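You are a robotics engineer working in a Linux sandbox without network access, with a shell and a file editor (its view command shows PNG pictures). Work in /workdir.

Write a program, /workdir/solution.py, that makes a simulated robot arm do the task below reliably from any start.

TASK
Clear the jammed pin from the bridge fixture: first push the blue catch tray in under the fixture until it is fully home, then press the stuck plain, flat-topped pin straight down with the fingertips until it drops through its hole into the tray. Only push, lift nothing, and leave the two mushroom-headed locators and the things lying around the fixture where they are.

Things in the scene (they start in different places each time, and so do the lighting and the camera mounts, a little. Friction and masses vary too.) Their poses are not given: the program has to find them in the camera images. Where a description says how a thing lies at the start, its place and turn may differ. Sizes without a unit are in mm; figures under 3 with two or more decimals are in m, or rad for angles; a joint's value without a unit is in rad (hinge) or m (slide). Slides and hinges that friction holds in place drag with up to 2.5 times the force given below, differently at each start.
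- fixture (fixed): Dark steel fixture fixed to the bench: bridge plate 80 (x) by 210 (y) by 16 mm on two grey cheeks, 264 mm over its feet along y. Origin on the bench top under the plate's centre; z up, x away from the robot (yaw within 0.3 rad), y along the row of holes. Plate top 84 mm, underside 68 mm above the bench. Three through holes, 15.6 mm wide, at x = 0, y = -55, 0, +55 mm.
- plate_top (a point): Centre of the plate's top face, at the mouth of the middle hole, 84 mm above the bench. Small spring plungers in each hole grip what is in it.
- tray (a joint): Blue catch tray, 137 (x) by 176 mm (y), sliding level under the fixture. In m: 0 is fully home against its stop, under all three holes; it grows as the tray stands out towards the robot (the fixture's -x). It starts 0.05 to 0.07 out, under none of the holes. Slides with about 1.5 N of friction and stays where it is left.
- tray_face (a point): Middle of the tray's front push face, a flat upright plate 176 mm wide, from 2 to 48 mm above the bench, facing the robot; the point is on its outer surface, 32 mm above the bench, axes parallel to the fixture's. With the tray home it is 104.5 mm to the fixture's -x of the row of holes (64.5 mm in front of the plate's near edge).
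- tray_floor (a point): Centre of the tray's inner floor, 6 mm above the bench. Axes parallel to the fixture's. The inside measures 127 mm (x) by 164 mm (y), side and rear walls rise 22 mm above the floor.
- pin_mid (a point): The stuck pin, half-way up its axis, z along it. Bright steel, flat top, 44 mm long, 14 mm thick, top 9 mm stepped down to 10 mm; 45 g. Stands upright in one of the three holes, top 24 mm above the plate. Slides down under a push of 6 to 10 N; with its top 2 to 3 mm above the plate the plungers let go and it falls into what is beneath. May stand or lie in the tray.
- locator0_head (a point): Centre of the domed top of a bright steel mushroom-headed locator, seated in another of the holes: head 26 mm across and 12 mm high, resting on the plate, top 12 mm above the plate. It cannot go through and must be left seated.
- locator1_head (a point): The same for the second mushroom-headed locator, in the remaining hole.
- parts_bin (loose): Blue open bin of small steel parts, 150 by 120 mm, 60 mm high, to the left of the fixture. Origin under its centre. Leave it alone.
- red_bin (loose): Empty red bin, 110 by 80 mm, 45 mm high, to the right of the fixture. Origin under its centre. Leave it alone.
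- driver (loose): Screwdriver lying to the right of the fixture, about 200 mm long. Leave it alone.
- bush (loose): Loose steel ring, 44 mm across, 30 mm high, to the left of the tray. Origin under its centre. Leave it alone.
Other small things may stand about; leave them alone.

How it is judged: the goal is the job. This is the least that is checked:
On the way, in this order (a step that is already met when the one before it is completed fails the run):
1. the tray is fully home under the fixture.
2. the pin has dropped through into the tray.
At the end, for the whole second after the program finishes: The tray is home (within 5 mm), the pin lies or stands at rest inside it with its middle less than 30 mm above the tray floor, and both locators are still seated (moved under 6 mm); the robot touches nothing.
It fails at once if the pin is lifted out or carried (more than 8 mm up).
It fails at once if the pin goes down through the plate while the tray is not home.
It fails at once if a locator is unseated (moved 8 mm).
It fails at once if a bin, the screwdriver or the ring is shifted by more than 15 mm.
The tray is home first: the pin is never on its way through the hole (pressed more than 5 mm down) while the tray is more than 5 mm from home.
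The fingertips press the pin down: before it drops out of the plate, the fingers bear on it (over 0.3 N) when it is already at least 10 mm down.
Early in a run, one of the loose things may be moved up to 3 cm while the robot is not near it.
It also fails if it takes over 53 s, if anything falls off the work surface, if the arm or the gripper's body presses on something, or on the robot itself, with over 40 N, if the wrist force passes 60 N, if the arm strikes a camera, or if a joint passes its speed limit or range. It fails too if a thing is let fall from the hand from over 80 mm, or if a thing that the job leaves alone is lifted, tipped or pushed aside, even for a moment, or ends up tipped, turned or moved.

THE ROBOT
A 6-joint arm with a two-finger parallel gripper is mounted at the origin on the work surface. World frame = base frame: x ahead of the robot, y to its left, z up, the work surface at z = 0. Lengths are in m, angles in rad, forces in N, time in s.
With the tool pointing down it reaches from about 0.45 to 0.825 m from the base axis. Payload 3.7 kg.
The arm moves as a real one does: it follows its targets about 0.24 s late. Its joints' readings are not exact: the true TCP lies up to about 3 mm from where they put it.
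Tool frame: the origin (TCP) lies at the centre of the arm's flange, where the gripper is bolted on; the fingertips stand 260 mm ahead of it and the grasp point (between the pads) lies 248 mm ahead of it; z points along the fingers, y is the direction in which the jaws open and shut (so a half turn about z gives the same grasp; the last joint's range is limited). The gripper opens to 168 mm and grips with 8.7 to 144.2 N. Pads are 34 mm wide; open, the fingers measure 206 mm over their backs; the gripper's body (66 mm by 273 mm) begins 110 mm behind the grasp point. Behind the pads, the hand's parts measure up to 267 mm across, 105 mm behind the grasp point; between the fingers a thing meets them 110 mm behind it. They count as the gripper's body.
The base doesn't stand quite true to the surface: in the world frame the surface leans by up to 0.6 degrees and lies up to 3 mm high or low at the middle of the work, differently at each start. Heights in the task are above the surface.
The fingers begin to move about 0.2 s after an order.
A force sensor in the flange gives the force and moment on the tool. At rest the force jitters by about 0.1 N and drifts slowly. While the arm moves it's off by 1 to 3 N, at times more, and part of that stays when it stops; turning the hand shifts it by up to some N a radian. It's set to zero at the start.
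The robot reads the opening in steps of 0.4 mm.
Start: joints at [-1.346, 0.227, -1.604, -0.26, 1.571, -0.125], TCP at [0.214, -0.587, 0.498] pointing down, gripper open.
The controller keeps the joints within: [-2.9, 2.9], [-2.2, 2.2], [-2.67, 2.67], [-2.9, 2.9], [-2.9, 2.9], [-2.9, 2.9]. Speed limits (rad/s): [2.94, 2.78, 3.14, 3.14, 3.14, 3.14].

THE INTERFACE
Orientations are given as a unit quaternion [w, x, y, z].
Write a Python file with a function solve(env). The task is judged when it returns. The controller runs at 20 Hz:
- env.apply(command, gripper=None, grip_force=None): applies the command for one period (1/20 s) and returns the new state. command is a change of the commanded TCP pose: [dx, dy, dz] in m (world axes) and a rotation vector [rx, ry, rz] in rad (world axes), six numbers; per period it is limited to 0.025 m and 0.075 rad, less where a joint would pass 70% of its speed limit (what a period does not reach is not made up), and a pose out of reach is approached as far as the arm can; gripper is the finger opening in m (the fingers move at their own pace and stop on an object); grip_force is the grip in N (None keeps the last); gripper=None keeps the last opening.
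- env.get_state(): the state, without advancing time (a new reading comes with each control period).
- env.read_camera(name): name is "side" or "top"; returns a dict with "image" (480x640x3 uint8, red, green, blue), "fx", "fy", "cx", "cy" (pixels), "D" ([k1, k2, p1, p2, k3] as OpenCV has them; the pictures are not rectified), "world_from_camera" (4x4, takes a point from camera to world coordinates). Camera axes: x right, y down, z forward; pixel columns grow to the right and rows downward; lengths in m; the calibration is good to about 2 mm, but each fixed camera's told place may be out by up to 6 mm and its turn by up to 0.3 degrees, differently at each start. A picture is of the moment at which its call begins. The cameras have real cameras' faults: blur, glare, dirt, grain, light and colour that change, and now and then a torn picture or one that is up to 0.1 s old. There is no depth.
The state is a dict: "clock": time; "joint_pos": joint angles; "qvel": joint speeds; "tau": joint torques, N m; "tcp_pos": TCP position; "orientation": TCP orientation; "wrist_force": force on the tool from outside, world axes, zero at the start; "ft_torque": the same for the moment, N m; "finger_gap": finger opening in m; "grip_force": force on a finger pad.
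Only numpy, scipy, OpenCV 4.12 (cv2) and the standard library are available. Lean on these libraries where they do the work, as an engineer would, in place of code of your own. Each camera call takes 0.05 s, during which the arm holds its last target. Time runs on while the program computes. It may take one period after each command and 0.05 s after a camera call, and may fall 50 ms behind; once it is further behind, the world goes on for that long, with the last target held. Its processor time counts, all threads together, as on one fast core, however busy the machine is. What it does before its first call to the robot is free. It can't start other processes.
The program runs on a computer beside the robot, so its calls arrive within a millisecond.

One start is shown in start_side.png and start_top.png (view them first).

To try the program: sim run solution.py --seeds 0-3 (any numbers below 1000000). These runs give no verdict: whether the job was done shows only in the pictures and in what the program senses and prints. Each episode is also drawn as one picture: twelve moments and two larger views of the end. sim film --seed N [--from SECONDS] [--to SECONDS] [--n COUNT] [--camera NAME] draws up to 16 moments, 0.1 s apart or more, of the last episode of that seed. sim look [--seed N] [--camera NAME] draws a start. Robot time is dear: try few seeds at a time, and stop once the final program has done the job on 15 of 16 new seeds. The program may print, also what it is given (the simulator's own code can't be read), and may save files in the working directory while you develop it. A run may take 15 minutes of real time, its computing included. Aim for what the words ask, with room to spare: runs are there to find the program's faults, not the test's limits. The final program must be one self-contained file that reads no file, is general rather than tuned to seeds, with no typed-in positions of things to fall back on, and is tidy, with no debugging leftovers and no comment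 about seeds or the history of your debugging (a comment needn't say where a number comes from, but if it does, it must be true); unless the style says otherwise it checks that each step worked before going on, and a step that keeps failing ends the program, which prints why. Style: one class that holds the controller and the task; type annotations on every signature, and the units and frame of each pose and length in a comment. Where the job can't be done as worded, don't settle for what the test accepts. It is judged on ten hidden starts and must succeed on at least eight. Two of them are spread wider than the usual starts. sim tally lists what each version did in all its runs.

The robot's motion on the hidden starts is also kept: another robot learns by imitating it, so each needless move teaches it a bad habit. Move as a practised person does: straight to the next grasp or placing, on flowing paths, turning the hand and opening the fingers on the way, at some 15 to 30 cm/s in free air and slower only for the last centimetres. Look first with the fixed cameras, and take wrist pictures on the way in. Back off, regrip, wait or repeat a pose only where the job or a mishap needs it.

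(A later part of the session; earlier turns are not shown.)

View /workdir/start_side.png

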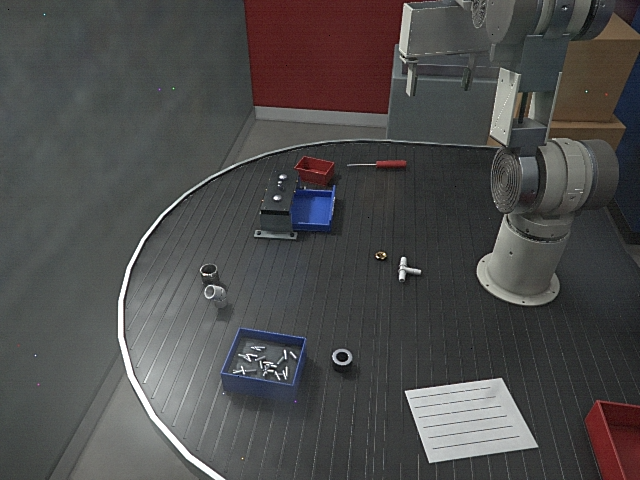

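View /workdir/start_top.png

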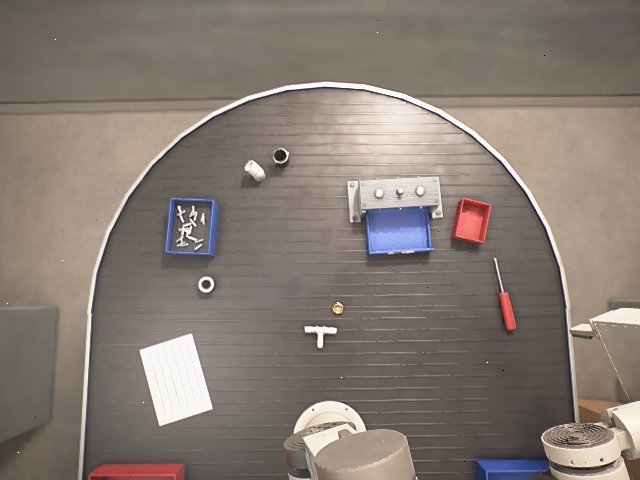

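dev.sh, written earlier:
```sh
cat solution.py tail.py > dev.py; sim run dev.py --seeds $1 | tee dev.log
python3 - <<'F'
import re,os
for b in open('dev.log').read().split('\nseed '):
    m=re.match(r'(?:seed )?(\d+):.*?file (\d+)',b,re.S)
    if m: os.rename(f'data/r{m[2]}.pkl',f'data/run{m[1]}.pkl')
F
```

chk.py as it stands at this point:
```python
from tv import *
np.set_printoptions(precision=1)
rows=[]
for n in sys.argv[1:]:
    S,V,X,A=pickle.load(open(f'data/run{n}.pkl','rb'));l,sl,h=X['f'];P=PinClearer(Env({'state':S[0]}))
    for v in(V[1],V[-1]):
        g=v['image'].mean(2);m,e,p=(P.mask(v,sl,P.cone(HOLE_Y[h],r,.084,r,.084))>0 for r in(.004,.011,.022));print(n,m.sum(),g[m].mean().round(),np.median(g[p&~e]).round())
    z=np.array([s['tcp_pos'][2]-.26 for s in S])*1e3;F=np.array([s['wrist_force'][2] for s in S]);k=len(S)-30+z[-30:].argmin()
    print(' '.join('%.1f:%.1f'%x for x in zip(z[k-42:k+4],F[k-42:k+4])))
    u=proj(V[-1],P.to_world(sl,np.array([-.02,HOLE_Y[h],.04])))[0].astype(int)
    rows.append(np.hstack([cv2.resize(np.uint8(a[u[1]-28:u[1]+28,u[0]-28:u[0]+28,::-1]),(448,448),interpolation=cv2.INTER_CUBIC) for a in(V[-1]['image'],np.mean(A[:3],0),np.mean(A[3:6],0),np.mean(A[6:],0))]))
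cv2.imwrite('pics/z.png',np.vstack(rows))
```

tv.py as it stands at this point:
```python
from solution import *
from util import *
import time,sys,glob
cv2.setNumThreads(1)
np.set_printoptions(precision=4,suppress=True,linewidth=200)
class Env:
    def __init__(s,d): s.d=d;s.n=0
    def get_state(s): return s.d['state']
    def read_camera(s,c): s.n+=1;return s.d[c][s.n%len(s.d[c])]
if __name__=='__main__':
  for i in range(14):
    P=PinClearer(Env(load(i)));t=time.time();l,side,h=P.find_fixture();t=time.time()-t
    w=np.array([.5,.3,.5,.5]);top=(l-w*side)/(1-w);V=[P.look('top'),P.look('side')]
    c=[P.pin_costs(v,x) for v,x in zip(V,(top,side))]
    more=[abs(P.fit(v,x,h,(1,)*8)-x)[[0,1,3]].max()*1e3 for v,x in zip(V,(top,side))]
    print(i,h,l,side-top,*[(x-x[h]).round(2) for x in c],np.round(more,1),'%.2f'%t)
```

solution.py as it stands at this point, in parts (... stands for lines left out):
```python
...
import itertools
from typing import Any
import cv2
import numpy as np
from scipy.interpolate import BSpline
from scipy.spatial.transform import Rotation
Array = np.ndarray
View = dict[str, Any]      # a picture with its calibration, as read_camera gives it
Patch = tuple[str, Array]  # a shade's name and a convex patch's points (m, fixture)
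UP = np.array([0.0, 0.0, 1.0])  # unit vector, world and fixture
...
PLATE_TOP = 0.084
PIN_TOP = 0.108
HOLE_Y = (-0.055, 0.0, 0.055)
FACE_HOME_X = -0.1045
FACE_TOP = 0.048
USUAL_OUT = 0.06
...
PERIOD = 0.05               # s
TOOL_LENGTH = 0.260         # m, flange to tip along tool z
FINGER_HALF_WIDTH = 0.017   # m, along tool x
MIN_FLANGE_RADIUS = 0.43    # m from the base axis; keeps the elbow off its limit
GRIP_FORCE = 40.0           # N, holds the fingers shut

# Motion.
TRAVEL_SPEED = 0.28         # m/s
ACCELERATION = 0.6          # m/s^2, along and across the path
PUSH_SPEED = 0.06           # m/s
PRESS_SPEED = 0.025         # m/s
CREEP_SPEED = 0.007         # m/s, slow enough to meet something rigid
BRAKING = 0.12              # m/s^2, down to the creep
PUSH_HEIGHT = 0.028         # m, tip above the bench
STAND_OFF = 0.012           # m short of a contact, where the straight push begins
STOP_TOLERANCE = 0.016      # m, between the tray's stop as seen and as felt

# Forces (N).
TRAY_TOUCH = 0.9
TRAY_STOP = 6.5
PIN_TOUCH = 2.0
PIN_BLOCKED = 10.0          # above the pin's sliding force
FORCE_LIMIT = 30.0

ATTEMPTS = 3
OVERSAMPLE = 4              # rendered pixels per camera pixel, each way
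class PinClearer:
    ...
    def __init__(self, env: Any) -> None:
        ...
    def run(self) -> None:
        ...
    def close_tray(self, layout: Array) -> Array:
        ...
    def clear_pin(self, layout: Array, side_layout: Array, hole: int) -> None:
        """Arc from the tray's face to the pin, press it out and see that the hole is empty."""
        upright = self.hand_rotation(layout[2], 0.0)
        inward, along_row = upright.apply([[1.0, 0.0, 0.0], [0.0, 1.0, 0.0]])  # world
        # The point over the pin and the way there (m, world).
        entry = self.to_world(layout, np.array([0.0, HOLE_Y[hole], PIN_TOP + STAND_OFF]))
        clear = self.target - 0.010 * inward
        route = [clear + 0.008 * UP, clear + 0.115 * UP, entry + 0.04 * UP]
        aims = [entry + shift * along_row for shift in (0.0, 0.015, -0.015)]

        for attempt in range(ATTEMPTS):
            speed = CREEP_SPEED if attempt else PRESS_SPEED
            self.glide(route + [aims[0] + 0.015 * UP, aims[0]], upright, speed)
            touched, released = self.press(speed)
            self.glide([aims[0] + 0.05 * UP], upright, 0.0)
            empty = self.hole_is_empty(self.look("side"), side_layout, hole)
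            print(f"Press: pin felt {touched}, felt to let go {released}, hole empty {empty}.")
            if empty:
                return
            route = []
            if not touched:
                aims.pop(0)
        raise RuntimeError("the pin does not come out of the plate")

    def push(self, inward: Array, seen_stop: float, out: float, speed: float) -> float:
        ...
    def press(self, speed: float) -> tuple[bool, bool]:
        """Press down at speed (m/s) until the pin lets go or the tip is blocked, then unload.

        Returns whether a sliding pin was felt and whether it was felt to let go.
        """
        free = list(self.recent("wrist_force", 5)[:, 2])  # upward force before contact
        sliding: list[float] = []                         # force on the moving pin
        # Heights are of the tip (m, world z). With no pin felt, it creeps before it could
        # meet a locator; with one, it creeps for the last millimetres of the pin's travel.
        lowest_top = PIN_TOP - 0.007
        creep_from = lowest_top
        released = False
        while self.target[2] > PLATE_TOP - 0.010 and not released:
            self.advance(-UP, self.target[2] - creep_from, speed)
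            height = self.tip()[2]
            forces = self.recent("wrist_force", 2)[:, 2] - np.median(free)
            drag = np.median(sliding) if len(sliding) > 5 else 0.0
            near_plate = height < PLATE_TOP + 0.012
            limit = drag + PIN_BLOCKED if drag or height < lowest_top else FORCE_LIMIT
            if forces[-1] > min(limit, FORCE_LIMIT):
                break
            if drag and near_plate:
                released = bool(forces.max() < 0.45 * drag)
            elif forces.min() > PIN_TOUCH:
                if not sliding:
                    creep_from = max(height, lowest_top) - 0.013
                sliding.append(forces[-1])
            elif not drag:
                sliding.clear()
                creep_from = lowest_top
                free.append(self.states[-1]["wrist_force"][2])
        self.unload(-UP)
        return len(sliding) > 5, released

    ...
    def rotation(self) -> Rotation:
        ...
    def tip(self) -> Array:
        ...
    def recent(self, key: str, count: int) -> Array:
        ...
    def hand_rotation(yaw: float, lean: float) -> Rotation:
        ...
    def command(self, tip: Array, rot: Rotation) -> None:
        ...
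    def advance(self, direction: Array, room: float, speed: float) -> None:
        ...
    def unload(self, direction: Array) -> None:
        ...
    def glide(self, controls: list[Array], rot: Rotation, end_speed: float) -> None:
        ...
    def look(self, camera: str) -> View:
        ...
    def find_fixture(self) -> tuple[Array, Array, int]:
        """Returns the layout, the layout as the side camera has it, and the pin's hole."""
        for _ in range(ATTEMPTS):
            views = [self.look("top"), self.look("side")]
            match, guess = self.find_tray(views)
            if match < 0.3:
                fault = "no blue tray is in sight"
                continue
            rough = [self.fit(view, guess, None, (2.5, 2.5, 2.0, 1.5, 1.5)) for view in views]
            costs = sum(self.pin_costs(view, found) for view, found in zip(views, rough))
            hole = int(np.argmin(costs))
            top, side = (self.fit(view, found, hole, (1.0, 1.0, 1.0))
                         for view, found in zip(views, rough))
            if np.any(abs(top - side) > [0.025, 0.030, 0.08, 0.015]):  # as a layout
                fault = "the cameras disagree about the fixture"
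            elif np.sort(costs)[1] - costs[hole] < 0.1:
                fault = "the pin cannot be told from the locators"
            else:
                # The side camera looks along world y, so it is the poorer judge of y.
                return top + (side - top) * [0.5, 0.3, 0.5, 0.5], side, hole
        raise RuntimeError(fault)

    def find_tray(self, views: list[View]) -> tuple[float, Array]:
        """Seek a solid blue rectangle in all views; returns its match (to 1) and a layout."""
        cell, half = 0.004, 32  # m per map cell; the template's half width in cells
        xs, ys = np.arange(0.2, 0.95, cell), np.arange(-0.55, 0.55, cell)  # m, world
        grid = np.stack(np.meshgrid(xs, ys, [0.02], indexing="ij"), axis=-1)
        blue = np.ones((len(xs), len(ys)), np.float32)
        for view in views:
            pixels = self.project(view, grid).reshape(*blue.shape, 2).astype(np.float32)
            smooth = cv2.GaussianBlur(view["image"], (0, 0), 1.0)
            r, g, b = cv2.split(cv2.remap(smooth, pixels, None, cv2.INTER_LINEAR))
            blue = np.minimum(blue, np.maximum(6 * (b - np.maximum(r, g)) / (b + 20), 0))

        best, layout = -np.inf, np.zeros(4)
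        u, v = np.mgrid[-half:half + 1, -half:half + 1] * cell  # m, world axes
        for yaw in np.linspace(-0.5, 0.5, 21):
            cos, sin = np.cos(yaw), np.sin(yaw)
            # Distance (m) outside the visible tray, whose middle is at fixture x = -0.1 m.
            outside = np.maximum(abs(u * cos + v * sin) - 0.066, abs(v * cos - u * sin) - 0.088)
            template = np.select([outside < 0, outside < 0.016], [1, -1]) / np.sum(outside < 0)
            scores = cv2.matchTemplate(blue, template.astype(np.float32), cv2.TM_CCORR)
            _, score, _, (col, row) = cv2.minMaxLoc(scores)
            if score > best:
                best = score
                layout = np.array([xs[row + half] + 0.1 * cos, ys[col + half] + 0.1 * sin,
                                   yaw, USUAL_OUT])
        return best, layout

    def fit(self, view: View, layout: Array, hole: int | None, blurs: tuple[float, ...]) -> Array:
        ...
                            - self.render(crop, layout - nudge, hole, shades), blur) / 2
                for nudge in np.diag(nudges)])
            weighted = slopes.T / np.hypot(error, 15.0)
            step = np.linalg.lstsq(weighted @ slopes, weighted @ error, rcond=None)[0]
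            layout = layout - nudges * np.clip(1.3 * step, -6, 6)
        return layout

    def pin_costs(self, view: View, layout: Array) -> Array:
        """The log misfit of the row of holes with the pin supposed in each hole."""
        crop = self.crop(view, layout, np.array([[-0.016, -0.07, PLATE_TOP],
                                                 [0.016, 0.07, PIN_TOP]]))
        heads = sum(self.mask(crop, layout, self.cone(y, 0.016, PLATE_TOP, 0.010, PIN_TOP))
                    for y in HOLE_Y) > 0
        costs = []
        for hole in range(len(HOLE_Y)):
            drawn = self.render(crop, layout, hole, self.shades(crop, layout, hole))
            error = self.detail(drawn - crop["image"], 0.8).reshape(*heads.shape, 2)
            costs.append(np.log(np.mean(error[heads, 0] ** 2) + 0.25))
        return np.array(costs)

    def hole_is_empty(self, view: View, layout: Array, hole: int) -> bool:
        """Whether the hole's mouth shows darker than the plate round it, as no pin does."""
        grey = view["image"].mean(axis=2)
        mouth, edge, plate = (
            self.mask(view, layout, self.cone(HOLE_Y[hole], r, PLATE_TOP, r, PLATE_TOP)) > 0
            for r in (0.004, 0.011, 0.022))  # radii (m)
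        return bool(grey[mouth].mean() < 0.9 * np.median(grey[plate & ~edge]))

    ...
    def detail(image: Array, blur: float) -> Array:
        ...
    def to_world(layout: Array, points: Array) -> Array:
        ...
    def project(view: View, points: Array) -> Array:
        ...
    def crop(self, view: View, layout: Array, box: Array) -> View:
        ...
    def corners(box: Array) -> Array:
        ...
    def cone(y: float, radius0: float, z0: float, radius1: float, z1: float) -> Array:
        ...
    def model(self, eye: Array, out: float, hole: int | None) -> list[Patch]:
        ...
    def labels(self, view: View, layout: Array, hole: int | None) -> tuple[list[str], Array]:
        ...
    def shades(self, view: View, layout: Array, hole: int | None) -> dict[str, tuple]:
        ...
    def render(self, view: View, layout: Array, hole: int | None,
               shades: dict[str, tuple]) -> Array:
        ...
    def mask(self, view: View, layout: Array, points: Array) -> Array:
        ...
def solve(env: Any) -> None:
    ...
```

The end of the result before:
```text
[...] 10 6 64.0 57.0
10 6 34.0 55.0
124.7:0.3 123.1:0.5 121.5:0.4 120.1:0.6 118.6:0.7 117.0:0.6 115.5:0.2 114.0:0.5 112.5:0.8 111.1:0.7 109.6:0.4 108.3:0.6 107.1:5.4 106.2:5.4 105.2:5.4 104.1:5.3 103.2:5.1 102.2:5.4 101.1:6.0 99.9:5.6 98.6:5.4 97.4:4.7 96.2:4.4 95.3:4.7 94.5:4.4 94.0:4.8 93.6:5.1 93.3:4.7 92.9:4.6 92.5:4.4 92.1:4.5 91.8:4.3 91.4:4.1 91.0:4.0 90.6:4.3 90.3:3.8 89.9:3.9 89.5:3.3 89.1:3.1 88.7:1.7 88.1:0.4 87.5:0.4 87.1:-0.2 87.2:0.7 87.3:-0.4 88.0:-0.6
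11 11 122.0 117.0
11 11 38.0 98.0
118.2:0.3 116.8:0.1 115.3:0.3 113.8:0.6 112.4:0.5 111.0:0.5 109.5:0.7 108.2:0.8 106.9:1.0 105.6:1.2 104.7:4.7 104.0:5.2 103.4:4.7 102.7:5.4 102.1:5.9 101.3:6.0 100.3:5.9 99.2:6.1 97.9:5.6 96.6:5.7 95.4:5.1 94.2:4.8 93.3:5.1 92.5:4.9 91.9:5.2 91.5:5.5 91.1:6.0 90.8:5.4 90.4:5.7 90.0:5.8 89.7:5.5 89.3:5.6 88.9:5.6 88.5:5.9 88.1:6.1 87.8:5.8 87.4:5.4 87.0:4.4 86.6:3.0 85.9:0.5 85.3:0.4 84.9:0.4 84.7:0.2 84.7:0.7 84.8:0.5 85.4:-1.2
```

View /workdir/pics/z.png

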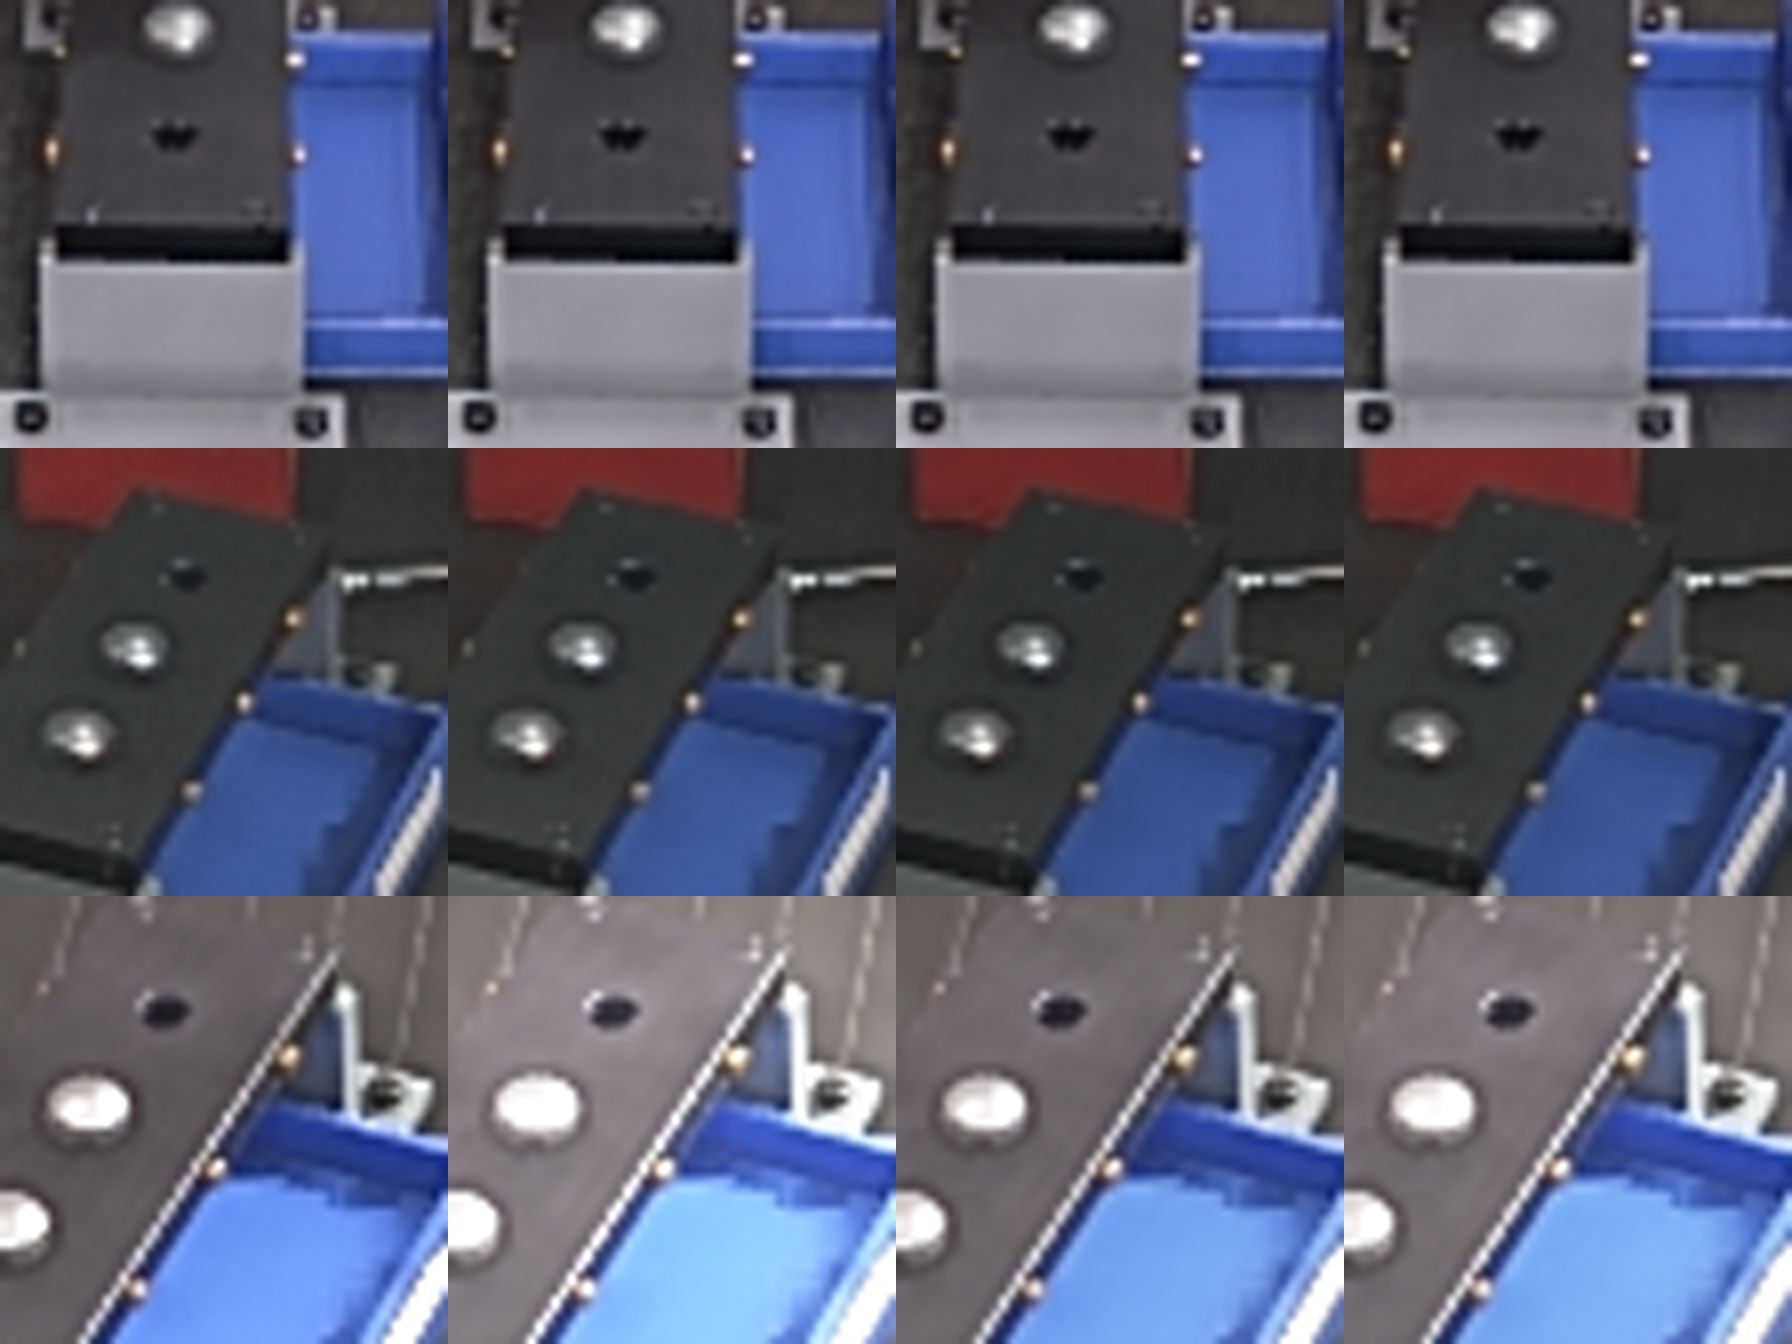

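```bash
cd /workdir; python3 - <<'E'
s=open('solution.py').read()
def rep(a,b):
    global s
    assert a in s,a
    s=s.replace(a,b)
rep('''    def hole_is_empty(self, view: View, layout: Array, hole: int) -> bool:
        """Whether the hole's mouth shows darker than the plate round it, as no pin does."""''','''    def hole_brightness(self, view: View, layout: Array, hole: int) -> float:
        """The brightness of a hole's mouth over that of the plate; an empty hole is dark."""''')
rep("return bool(grey[mouth].mean() < 0.9 * np.median(grey[plate & ~edge]))","return float(grey[mouth].mean() / (np.median(grey[plate & ~edge]) + 1.0))")
rep('''            empty = self.hole_is_empty(self.look("side"), side_layout, hole)
            print(f"Press: pin felt {touched}, felt to let go {released}, hole empty {empty}.")
            if empty:
''','''            for _ in range(round(SETTLING / PERIOD)):
                self.command(self.target, upright)
            brightness = self.hole_brightness(self.look("side"), side_layout, hole)
            print(f"Press: pin felt {touched}, felt to let go {released}, "
                  f"hole {brightness:.2f} times as bright as the plate.")
            # If the pin was not felt to let go, the picture must leave no doubt.
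            if touched and brightness < (1.1 if released else 0.75):
''')
rep("STOP_TOLERANCE = 0.016      # m, between the tray's stop as seen and as felt\n","STOP_TOLERANCE = 0.016      # m, between the tray's stop as seen and as felt\nSETTLING = 0.4              # s for the arm and the fallen pin to come to rest\n")
rep("PRESS_SPEED = 0.025","PRESS_SPEED = 0.020");rep("CREEP_SPEED = 0.007","CREEP_SPEED = 0.006")
rep("creep_from = max(height, lowest_top) - 0.013","creep_from = max(height, lowest_top) - 0.015")
rep("lowest_top = PIN_TOP - 0.007","lowest_top = PIN_TOP - 0.008")
open('solution.py','w').write(s)
E
mkdir -p looks; cp start_top.png looks/t000.png
for i in $(seq 201 239); do p=$(sim look --seed $i --camera top | awk '{print $2}'); cp $p looks/t$i.png; done
cat > t3.py <<'E'
from tv import *
d=load(4);T=[]
for f in sorted(glob.glob('looks/t*.png')):
    P=PinClearer(Env(d));v=dict(d['top'][0],image=cv2.imread(f)[...,::-1].astype(np.float32))
    m,g=P.find_tray([v]);r=P.fit(v,g,None,(2.5,2.5,2,1.5,1.5));c=P.pin_costs(v,r);h=c.argmin();r=P.fit(v,r,h,(1,1,1))
    o=proj(v,P.to_world(r,np.array([-.06,0,.05])))[0].astype(int)-60
    im=cv2.resize(np.uint8(v['image'][o[1]:o[1]+120,o[0]:o[0]+120,::-1]),(240,240),interpolation=cv2.INTER_CUBIC)
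    for p,rad in(([0,HOLE_Y[h],.1],12),([-.1045-r[3],.088,.048],2),([-.1045-r[3],-.088,.048],2)):
        cv2.circle(im,tuple(((proj(v,P.to_world(r,np.array(p)))[0]-o+.5)*2).astype(int).tolist()),rad,(0,255,0))
    cv2.putText(im,'%s m%.2f c%.2f o%.0f'%(f[7:10],m,np.sort(c)[1]-c[h],r[3]*1e3),(2,14),0,.5,(0,255,255));cv2.putText(im,'%.3f %.3f %.2f'%tuple(r[:3]),(2,234),0,.5,(0,255,255));T.append(im)
cv2.imwrite('pics/z.png',np.vstack([np.hstack(T[i:i+8]) for i in range(0,40,8)]))
E
python3 t3.py
```

View /workdir/pics/z.png

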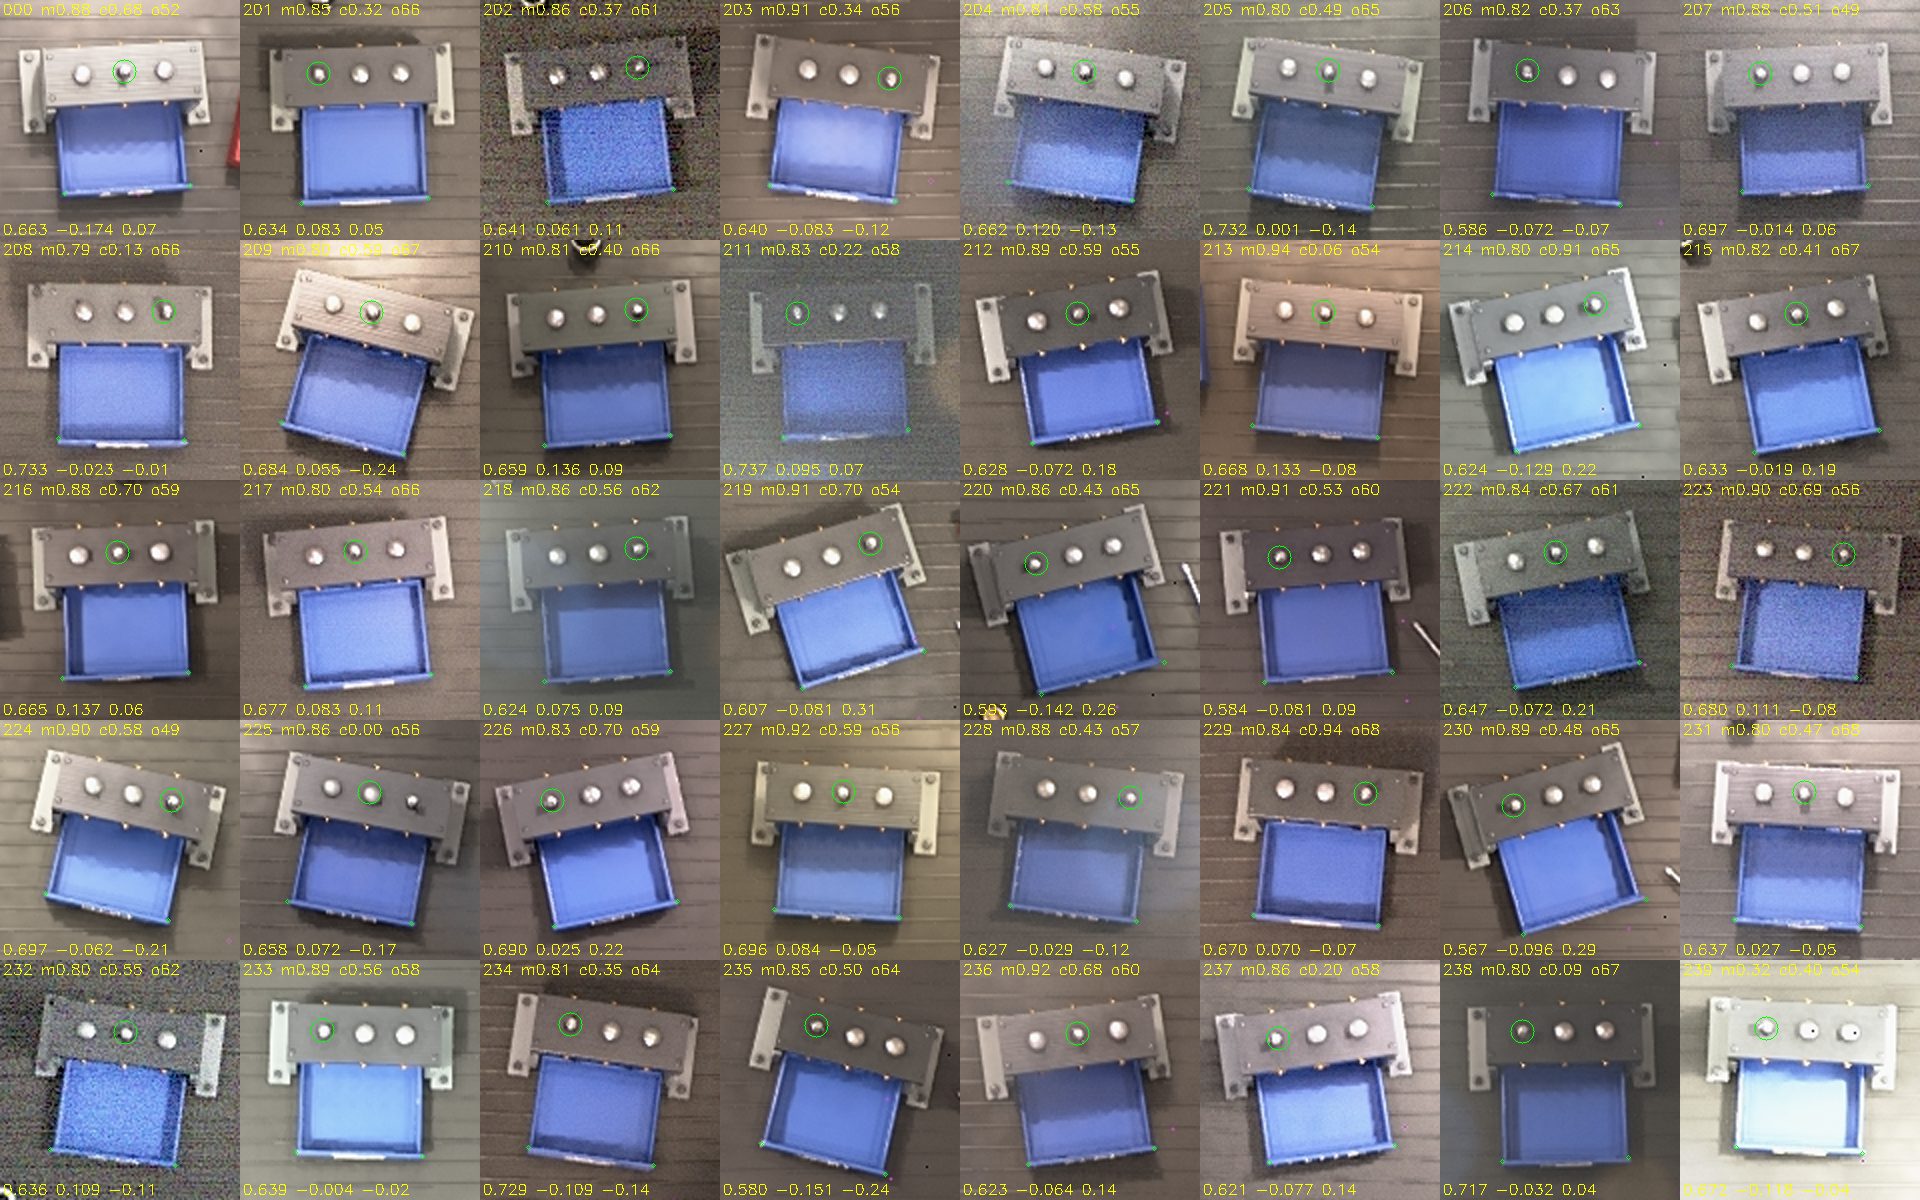

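```bash
cd /workdir; cat > t4.py <<'E'
from tv import *
np.set_printoptions(precision=2)
d=load(4);C=[];ref=pickle.load(open('ref.pkl','rb'))
for f in sorted(glob.glob('looks/t*.png')):
    P=PinClearer(Env(d));v=dict(d['top'][0],image=cv2.imread(f)[...,::-1].astype(np.float32))
    m,g=P.find_tray([v]);r=P.fit(v,g,None,(2.5,2.5,2,1.5,1.5));C.append((v,r,0 if '225' in f else P.pin_costs(v,r).argmin()))
for k in(0,1):
  for i in range(14):
    P=PinClearer(Env(load(i)));V=[P.look('top'),P.look('side')];m,g=P.find_tray(V);C.append((V[k],P.fit(V[k],g,None,(2.5,2.5,2,1.5,1.5)),ref[2*i][1]))
pickle.dump(C,open('cls.pkl','wb'))
def twin(v,l,s):
    u=np.linspace(-.016,.016,17);G=np.stack(np.meshgrid(u,u,[.09]),-1).reshape(-1,3);g=cv2.GaussianBlur(v['image'].mean(2),(0,0),s)
    p=[cv2.remap(g,P.project(v,P.to_world(l,G+[0,y,0]))[None].astype(np.float32),None,cv2.INTER_LINEAR) for y in HOLE_Y]
    return np.log([np.var(p[k-1]-p[k-2])+4 for k in range(3)])
for name,fn in(('model',P.pin_costs),('twin.7',lambda v,l:twin(v,l,.7)),('twin1.2',lambda v,l:twin(v,l,1.2)),('sum',lambda v,l:P.pin_costs(v,l)+.5*twin(v,l,1))):
    m=[]
    for v,l,h in C: c=fn(v,l);m.append(np.delete(c,h).min()-c[h])
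    print(name,'top',np.sort(m[:54])[:10],'side',np.sort(m[54:]))
E
python3 t4.py
```

```text
model top [-0.    0.06  0.09  0.13  0.2   0.22  0.32  0.34  0.35  0.37] side [-0.11  0.04  0.06  0.11  0.22  0.24  0.27  0.27  0.28  0.52  0.54  0.61  0.63  1.11]
twin.7 top [0.62 0.65 1.01 1.06 1.07 1.19 1.22 1.26 1.3  1.32] side [2.37 2.56 3.01 3.05 3.17 3.21 3.39 3.48 3.69 3.85 3.93 3.95 4.12 4.36]
twin1.2 top [0.32 0.38 0.74 0.88 0.92 0.94 1.11 1.27 1.32 1.34] side [2.61 2.64 3.11 3.35 3.37 3.42 3.55 3.75 3.99 4.08 4.12 4.15 4.19 4.46]
sum top [0.42 0.75 0.83 0.85 1.03 1.06 1.06 1.07 1.08 1.08] side [1.41 1.88 1.9  1.92 1.97 2.   2.   2.08 2.09 2.15 2.39 2.59 2.69 2.85]
```

```bash
cd /workdir; python3 - <<'E'
s=open('solution.py').read()
def rep(a,b):
    global s
    assert a in s,a
    s=s.replace(a,b)
a=s.index("    def pin_costs");b=s.index("    def hole_brightness")
s=s[:a]+'''    def pin_costs(self, view: View, layout: Array) -> Array:
        """For each hole, the log of how unlike the other two look; the locators are twins."""
        grey = cv2.GaussianBlur(view["image"].mean(axis=2), (0, 0), 0.7)
        span = np.linspace(-0.016, 0.016, 17)  # m about a hole, fixture axes
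        heads = []
        for y in HOLE_Y:
            grid = np.array(list(itertools.product(span, y + span, [PLATE_TOP + 0.006])))
            pixels = self.project(view, self.to_world(layout, grid)).astype(np.float32)
            heads.append(cv2.remap(grey, pixels[None], None, cv2.INTER_LINEAR))
        return np.log([np.var(heads[k - 1] - heads[k - 2]) + 4.0 for k in range(3)])

'''+s[b:]
rep("costs[hole] < 0.1","costs[hole] < 0.3")
rep("blue = np.ones(","blue = np.zeros(")
rep("blue = np.minimum(blue, np.maximum(6 * (b - np.maximum(r, g)) / (b + 20), 0))","blue += np.clip(5 * (b - (r + g) / 2) / (b + 20), 0, 1) / len(views)")
rep("Seek a solid blue rectangle in all views;","Seek a solid blue rectangle in the views;")
rep("if match < 0.3:","if match < 0.25:")
open('solution.py','w').write(s)
E
sed -i 's/print(i,h,l,/print(i,round(P.find_tray(V)[0],2),h,l,/' tv.py; python3 tv.py
python3 - <<'E'
from tv import *
C=pickle.load(open('cls.pkl','rb'));P=PinClearer(Env(load(4)));o=[]
for v,l,h in C[:40]:
    m,g=P.find_tray([v]);r=P.fit(v,g,None,(2.5,2.5,2,1.5,1.5));o.append([m,abs(r-l)[[0,1,3]].max(),P.pin_costs(v,r).argmin()==h])
print(np.min(o,0),np.max(o,0))
E
bash dev.sh 239;bash dev.sh 211; bash dev.sh 230
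```

```text
0 0.72 1 [ 0.6477  0.0493 -0.2724  0.0526] [-0.0081  0.0004  0.0015 -0.0013] [2.45 0.   2.75] [2.59 0.   2.73] [0.2 0.2] 0.30
1 0.78 0 [0.667  0.1972 0.2531 0.0555] [ 0.0038 -0.0083  0.001   0.0028] [0.   4.03 4.04] [0.   4.14 4.21] [0.1 0.1] 0.26
2 0.77 0 [ 0.6712 -0.0592 -0.2337  0.0552] [ 0.0007  0.0069 -0.0032  0.0001] [0.   3.61 3.55] [0.   3.13 3.17] [0.1 0.4] 0.25
3 0.76 2 [ 0.6512 -0.105   0.0393  0.0672] [-0.0017 -0.0015 -0.008  -0.0012] [3.94 3.89 0.  ] [2.93 2.75 0.  ] [0. 0.] 0.22
4 0.79 1 [ 0.6588 -0.0647 -0.2335  0.0552] [0.0041 0.0053 0.0157 0.0001] [3.15 0.   3.01] [3.42 0.   3.49] [0.1 0.2] 0.25
5 0.7 2 [ 0.6169  0.1349 -0.1267  0.0652] [ 0.0009 -0.0006  0.0033 -0.001 ] [3.38 3.28 0.  ] [3.93 3.95 0.  ] [0.1 0.1] 0.26
6 0.76 2 [ 0.6546  0.0798 -0.0673  0.0668] [ 0.0026 -0.0015 -0.0059 -0.0015] [3.68 3.64 0.  ] [3.89 3.8  0.  ] [0.1 1. ] 0.25
7 0.8 1 [ 0.579   0.0467 -0.1536  0.0593] [ 0.0047 -0.     -0.005  -0.0008] [2.8  0.   2.92] [3.09 0.   3.06] [0.  0.2] 0.25
8 0.77 1 [0.6231 0.1453 0.1621 0.067 ] [-0.0037 -0.0055  0.0001  0.0005] [2.89 0.   2.73] [4.07 0.   4.05] [0.2 0.3] 0.24
9 0.8 2 [ 0.5945 -0.1404  0.1575  0.0693] [-0.0047  0.0143  0.0055 -0.0006] [3.23 3.12 0.  ] [3.25 3.37 0.  ] [0.4 0.2] 0.21
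10 0.76 0 [ 0.5825 -0.1427 -0.1955  0.0678] [-0.0005  0.0094  0.0097 -0.002 ] [0.   4.34 4.32] [0.   4.22 4.31] [0.4 0.2] 0.24
11 0.77 0 [ 0.6133  0.0974 -0.2615  0.062 ] [ 0.0119  0.0005  0.0044 -0.0013] [0.   2.31 1.9 ] [0.   4.07 3.94] [0.4 0.3] 0.28
12 0.72 1 [ 0.6945 -0.0237 -0.1711  0.0555] [ 0.0043 -0.0007  0.0165  0.002 ] [3.37 0.   3.31] [2.73 0.   2.6 ] [0.1 0.4] 0.27
13 0.8 1 [ 0.5562  0.1307 -0.1326  0.0572] [-0.0066 -0.0063  0.0068 -0.0033] [2.34 0.   2.68] [3.79 0.   3.66] [0.1 0.3] 0.27
[0.4098 0.     1.    ] [0.9362 0.0016 1.    ]
seed 239: ran (13.46 s, 0.26 s of it while the program computed)
  peaks (forces smoothed over 0.04 s; joint_speed as a share of its limit): {'wrist_N': 30.28, 'joint_speed': 0.28}
  printed:
    (array([ 0.64798048, -0.11746153, -0.04880998,  0.04858872]), array([ 0.64836421, -0.11085857, -0.04520109,  0.04405166]), 2)
    Tray home: its stop felt -0.8 mm from where it was seen.
    Press: pin felt True, felt to let go True, hole 0.02 times as bright as the plate.
    file 37293
seed 239 drawn, picture: /workdir/pics/film_20_239.png
1 run
seed 211: ran (15.52 s, 0.28 s of it while the program computed)
  peaks (forces smoothed over 0.04 s; joint_speed as a share of its limit): {'wrist_N': 25.71, 'joint_speed': 0.3}
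  printed:
    (array([0.69863932, 0.08820271, 0.07916103, 0.05690907]), array([0.70035207, 0.09021727, 0.07882301, 0.05814456]), 2)
    Tray home: its stop felt +8.0 mm from where it was seen.
    Press: pin felt True, felt to let go True, hole 0.17 times as bright as the plate.
    file 55454
seed 211 drawn, picture: /workdir/pics/film_21_211.png
1 run
seed 230: ran (14.26 s, 0.26 s of it while the program computed)
  peaks (forces smoothed over 0.04 s; joint_speed as a share of its limit): {'wrist_N': 16.18, 'joint_speed': 0.29}
  printed:
    (array([ 0.55583591, -0.11499223,  0.24786623,  0.06173367]), array([ 0.54997486, -0.11797605,  0.21647482,  0.05844194]), 2)
    Tray home: its stop felt +4.5 mm from where it was seen.
    Press: pin felt True, felt to let go True, hole 1.04 times as bright as the plate.
    file 43328
seed 230 drawn, picture: /workdir/pics/film_22_230.png
1 run
```

```bash
cd /workdir; cat > t5.py <<'E'
from tv import *
rows=[]
for n in sys.argv[1:]:
    S,V,X,A=pickle.load(open(f'data/run{n}.pkl','rb'));P=PinClearer(Env({'state':S[0],'top':V[:1],'side':V[1:2]}));l,sl,h=P.find_fixture()
    m,g=P.find_tray(V[:2]);print(n,m,g);row=[]
    w=np.array([.5,.3,.5,.5]);top=(l-w*sl)/(1-w)
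    for v,r in zip(V[:2],(top,sl)):
        print(r,P.fit(v,r,h,(2,)*10+(1,)*10))
        c=P.crop(v,r,np.array([[-0.2, -0.15, 0.0], [0.07, 0.15, 0.1]]));row+=[c['image'],P.render(c,r,h,P.shades(c,r,h))]
    row.append(P.crop(V[-1],r,np.array([[-0.2, -0.15, 0.0], [0.07, 0.15, 0.1]]))['image'])
    rows.append(np.hstack([cv2.resize(np.uint8(x[...,::-1]),(390,390),interpolation=cv2.INTER_CUBIC) for x in row]))
cv2.imwrite('pics/z.png',np.vstack(rows))
E
python3 t5.py 230 239 211
```

View /workdir/pics/z.png

```text
230 0.7724817395210266 [ 0.5409 -0.1173  0.25    0.06  ]
[ 0.5617 -0.1137  0.2793  0.065 ] [ 0.5618 -0.1137  0.2794  0.0652]
[ 0.55   -0.118   0.2165  0.0584] [ 0.5499 -0.0996  0.2662  0.0615]
239 0.5875042080879211 [ 0.6599 -0.123  -0.05    0.06  ]
[ 0.6476 -0.1203 -0.0524  0.0531] [ 0.6476 -0.1202 -0.0522  0.0537]
[ 0.6484 -0.1109 -0.0452  0.0441] [ 0.6482 -0.1109 -0.046   0.0439]
211 0.8029932975769043 [0.7035 0.088  0.1    0.06  ]
[0.6969 0.0873 0.0795 0.0557] [0.697  0.0874 0.0798 0.0557]
[0.7004 0.0902 0.0788 0.0581] [0.7002 0.0902 0.0768 0.0578]
```

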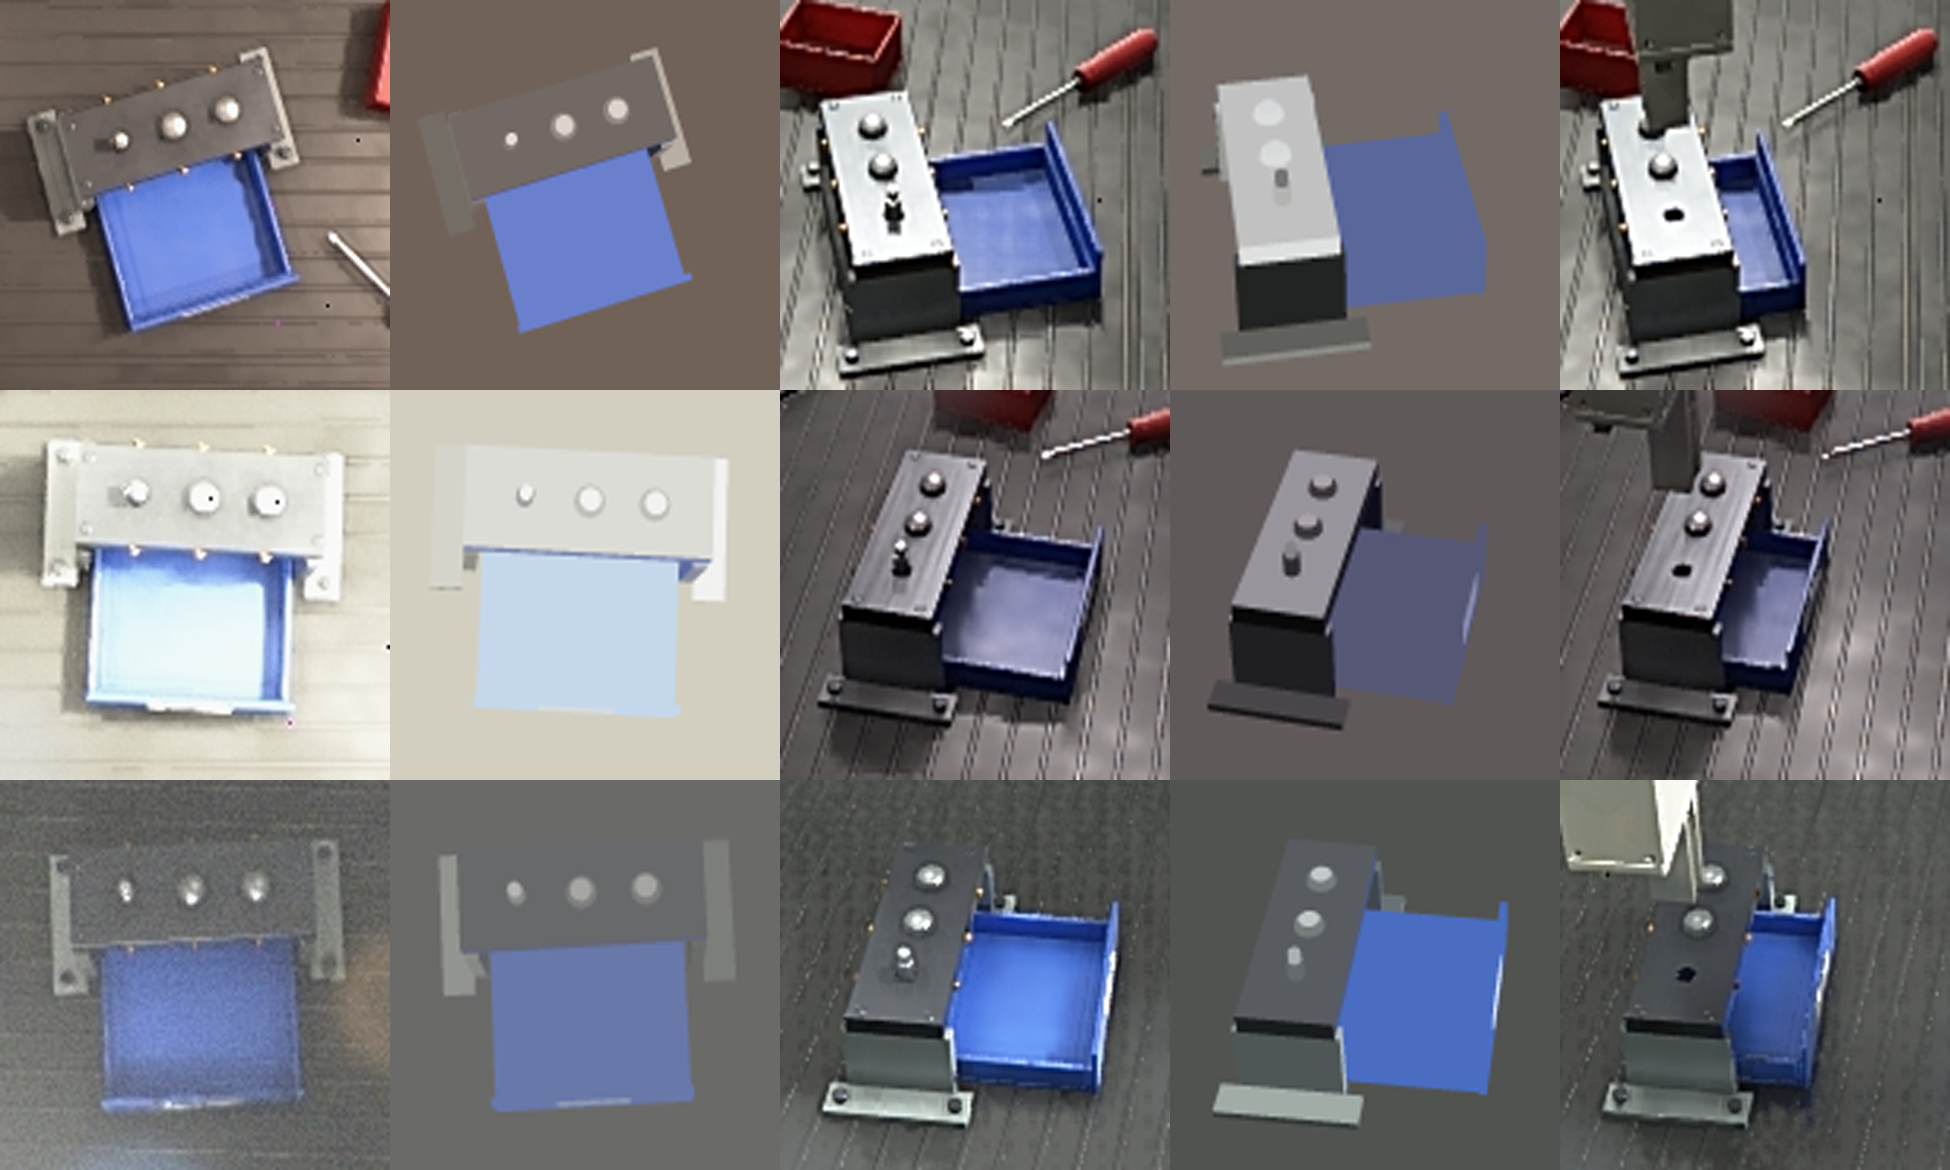

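```bash
cd /workdir; python3 - <<'E'
s=open('solution.py').read()
def rep(a,b):
    global s
    assert a in s,a
    s=s.replace(a,b)
a=s.index("    def fit(");b=s.index("    def pin_costs")
s=s[:a]+'''    def fit(self, view: View, layout: Array, hole: int | None, blur: float) -> Array:
        """Refine a layout by robust Gauss-Newton steps on the picture at a blur (pixels)."""
        nudges = np.array([0.001, 0.001, 0.01, 0.001])  # as a layout
        bounds = np.array([[-0.2, -0.15, 0.0], [0.07, 0.15, 0.1]])  # m, fixture
        for _ in range(20):
            crop = self.crop(view, layout, bounds)
            shades = self.shades(crop, layout, hole)
            error = self.detail(self.render(crop, layout, hole, shades) - crop["image"], blur)
            slopes = np.column_stack([
                self.detail(self.render(crop, layout + nudge, hole, shades)
                            - self.render(crop, layout - nudge, hole, shades), blur) / 2
                for nudge in np.diag(nudges)])
            weighted = slopes.T / np.hypot(error, 15.0)
            step = np.linalg.lstsq(weighted @ slopes, weighted @ error, rcond=None)[0]
            layout = layout - nudges * np.clip(1.3 * step, -6, 6)
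            if abs(step).max() < 0.2:
                break
        return layout

'''+s[b:]
rep("(2.5, 2.5, 2.0, 1.5, 1.5))","3.0)")
rep('''hole, (1.0, 1.0, 1.0))
                         for view''',"hole, 1.2) for view")
rep("[0.025, 0.030, 0.08, 0.015]","[0.030, 0.035, 0.1, 0.020]")
rep('''                # The side camera looks along world y, so it is the poorer judge of y.
                return top + (side - top) * [0.5, 0.3, 0.5, 0.5]''','''                # The slanting side view is as good as the top view only for world x.
                return top + (side - top) * [0.5, 0.3, 0.3, 0.3]''')
open('solution.py','w').write(s)
E
cat > t6.py <<'E'
from tv import *
rng=np.random.default_rng(0);D=[(i,load(i)) for i in range(14)]
for n in(230,239,211):
    S,V,X,A=pickle.load(open(f'data/run{n}.pkl','rb'));D.append((n,{'state':S[0],'top':V[:1],'side':V[1:2]}))
for n,d in D:
    P=PinClearer(Env(d));t=time.time();l,sl,h=P.find_fixture();t=time.time()-t;w=np.array([.5,.3,.3,.3]);top=(l-w*sl)/(1-w);V=[P.look('top'),P.look('side')]
    e=[max(abs(P.fit(v,P.fit(v,r+rng.choice([-1,1],4)*[.012,.015,.05,.008],None,3.),h,1.2)-r)[[0,1,3]].max() for _ in range(6))*1e3 for v,r in zip(V,(top,sl))]
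    g=P.find_tray(V)[1];c=[P.pin_costs(v,P.fit(v,g,None,3.)) for v in V]
    print(n,h,l,sl-top,np.round(e,1),[round(float(np.delete(x,h).min()-x[h]),1) for x in c],'%.2f'%t)
C=pickle.load(open('cls.pkl','rb'));o=[]
for v,l,h in C[:40]:
    m,g=P.find_tray([v]);r=P.fit(v,g,None,3.);x=P.pin_costs(v,r);r=P.fit(v,r,h,1.2);o.append([m,abs(r-l)[[0,1,3]].max(),np.delete(x,h).min()-x[h]])
print(np.min(o,0),np.max(o,0))
E
python3 t6.py
```

```text
0 1 [ 0.6476  0.0493 -0.2724  0.0531] [-0.0081  0.0004  0.0028 -0.0017] [0.2 0.3] [1.9, 2.7] 0.43
1 0 [0.6671 0.1972 0.2537 0.0551] [ 0.0037 -0.0081  0.0032  0.0031] [0.2 0.1] [4.0, 3.3] 0.27
2 0 [ 0.6703 -0.0589 -0.232   0.0504] [-0.0006  0.0072 -0.001  -0.0147] [0.2 1.7] [3.6, 3.0] 0.57
3 2 [ 0.6513 -0.1048  0.0431  0.0674] [-0.0018 -0.0014 -0.0061 -0.0013] [0.1 0.1] [3.9, 2.9] 0.28
4 1 [ 0.6589 -0.0648 -0.2363  0.0552] [0.0047 0.005  0.0158 0.0005] [0.1 0.8] [2.9, 1.4] 0.49
5 2 [ 0.6169  0.135  -0.1266  0.0654] [ 0.0008 -0.0004  0.0044 -0.0011] [0.1 0.4] [3.7, 3.9] 0.28
6 2 [ 0.6542  0.08   -0.0654  0.0668] [ 0.0028 -0.0006 -0.0016 -0.0014] [0.2 0.2] [3.5, 4.4] 0.48
7 1 [ 0.5791  0.0466 -0.1523  0.0593] [ 0.0045 -0.0001 -0.0043 -0.0013] [0.1 0.2] [2.5, 3.0] 0.27
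8 1 [0.6228 0.145  0.1621 0.0667] [-0.0033 -0.006  -0.0011  0.0008] [0.3 0.2] [2.6, 2.1] 0.62
9 2 [ 0.5944 -0.1404  0.1573  0.0694] [-0.0045  0.0143  0.0062 -0.0003] [0.2 0.1] [3.1, 3.3] 0.52
10 0 [ 0.5822 -0.1428 -0.1973  0.068 ] [-0.0006  0.0089  0.0093 -0.0022] [0.1 0.4] [4.3, 4.6] 0.78
11 0 [ 0.6133  0.0973 -0.2624  0.062 ] [ 0.012   0.0002  0.0044 -0.0012] [ 0.5 15.2] [2.0, 3.1] 0.56
12 1 [ 0.6943 -0.0238 -0.1736  0.0551] [ 0.0041 -0.0004  0.0203  0.002 ] [0.1 0.1] [3.5, 1.5] 0.58
13 1 [ 0.556   0.1309 -0.1333  0.0578] [-0.0068 -0.0063  0.0078 -0.0035] [0.1 0.2] [2.0, 3.6] 0.32
230 2 [ 0.5558 -0.1098  0.2739  0.0639] [-0.0119  0.0146 -0.0114 -0.0037] [0.1 0.2] [2.0, 3.5] 0.39
239 2 [ 0.6476 -0.1176 -0.0494  0.05  ] [ 0.0006  0.0099  0.0061 -0.0092] [ 0.2 19.2] [2.3, 4.4] 0.40
211 2 [0.6984 0.0882 0.0813 0.0564] [ 0.0036  0.0028 -0.0012  0.0025] [0.1 0.1] [3.0, 4.3] 0.34
[0.4098 0.0001 0.5964] [0.9362 0.0019 4.1032]
```

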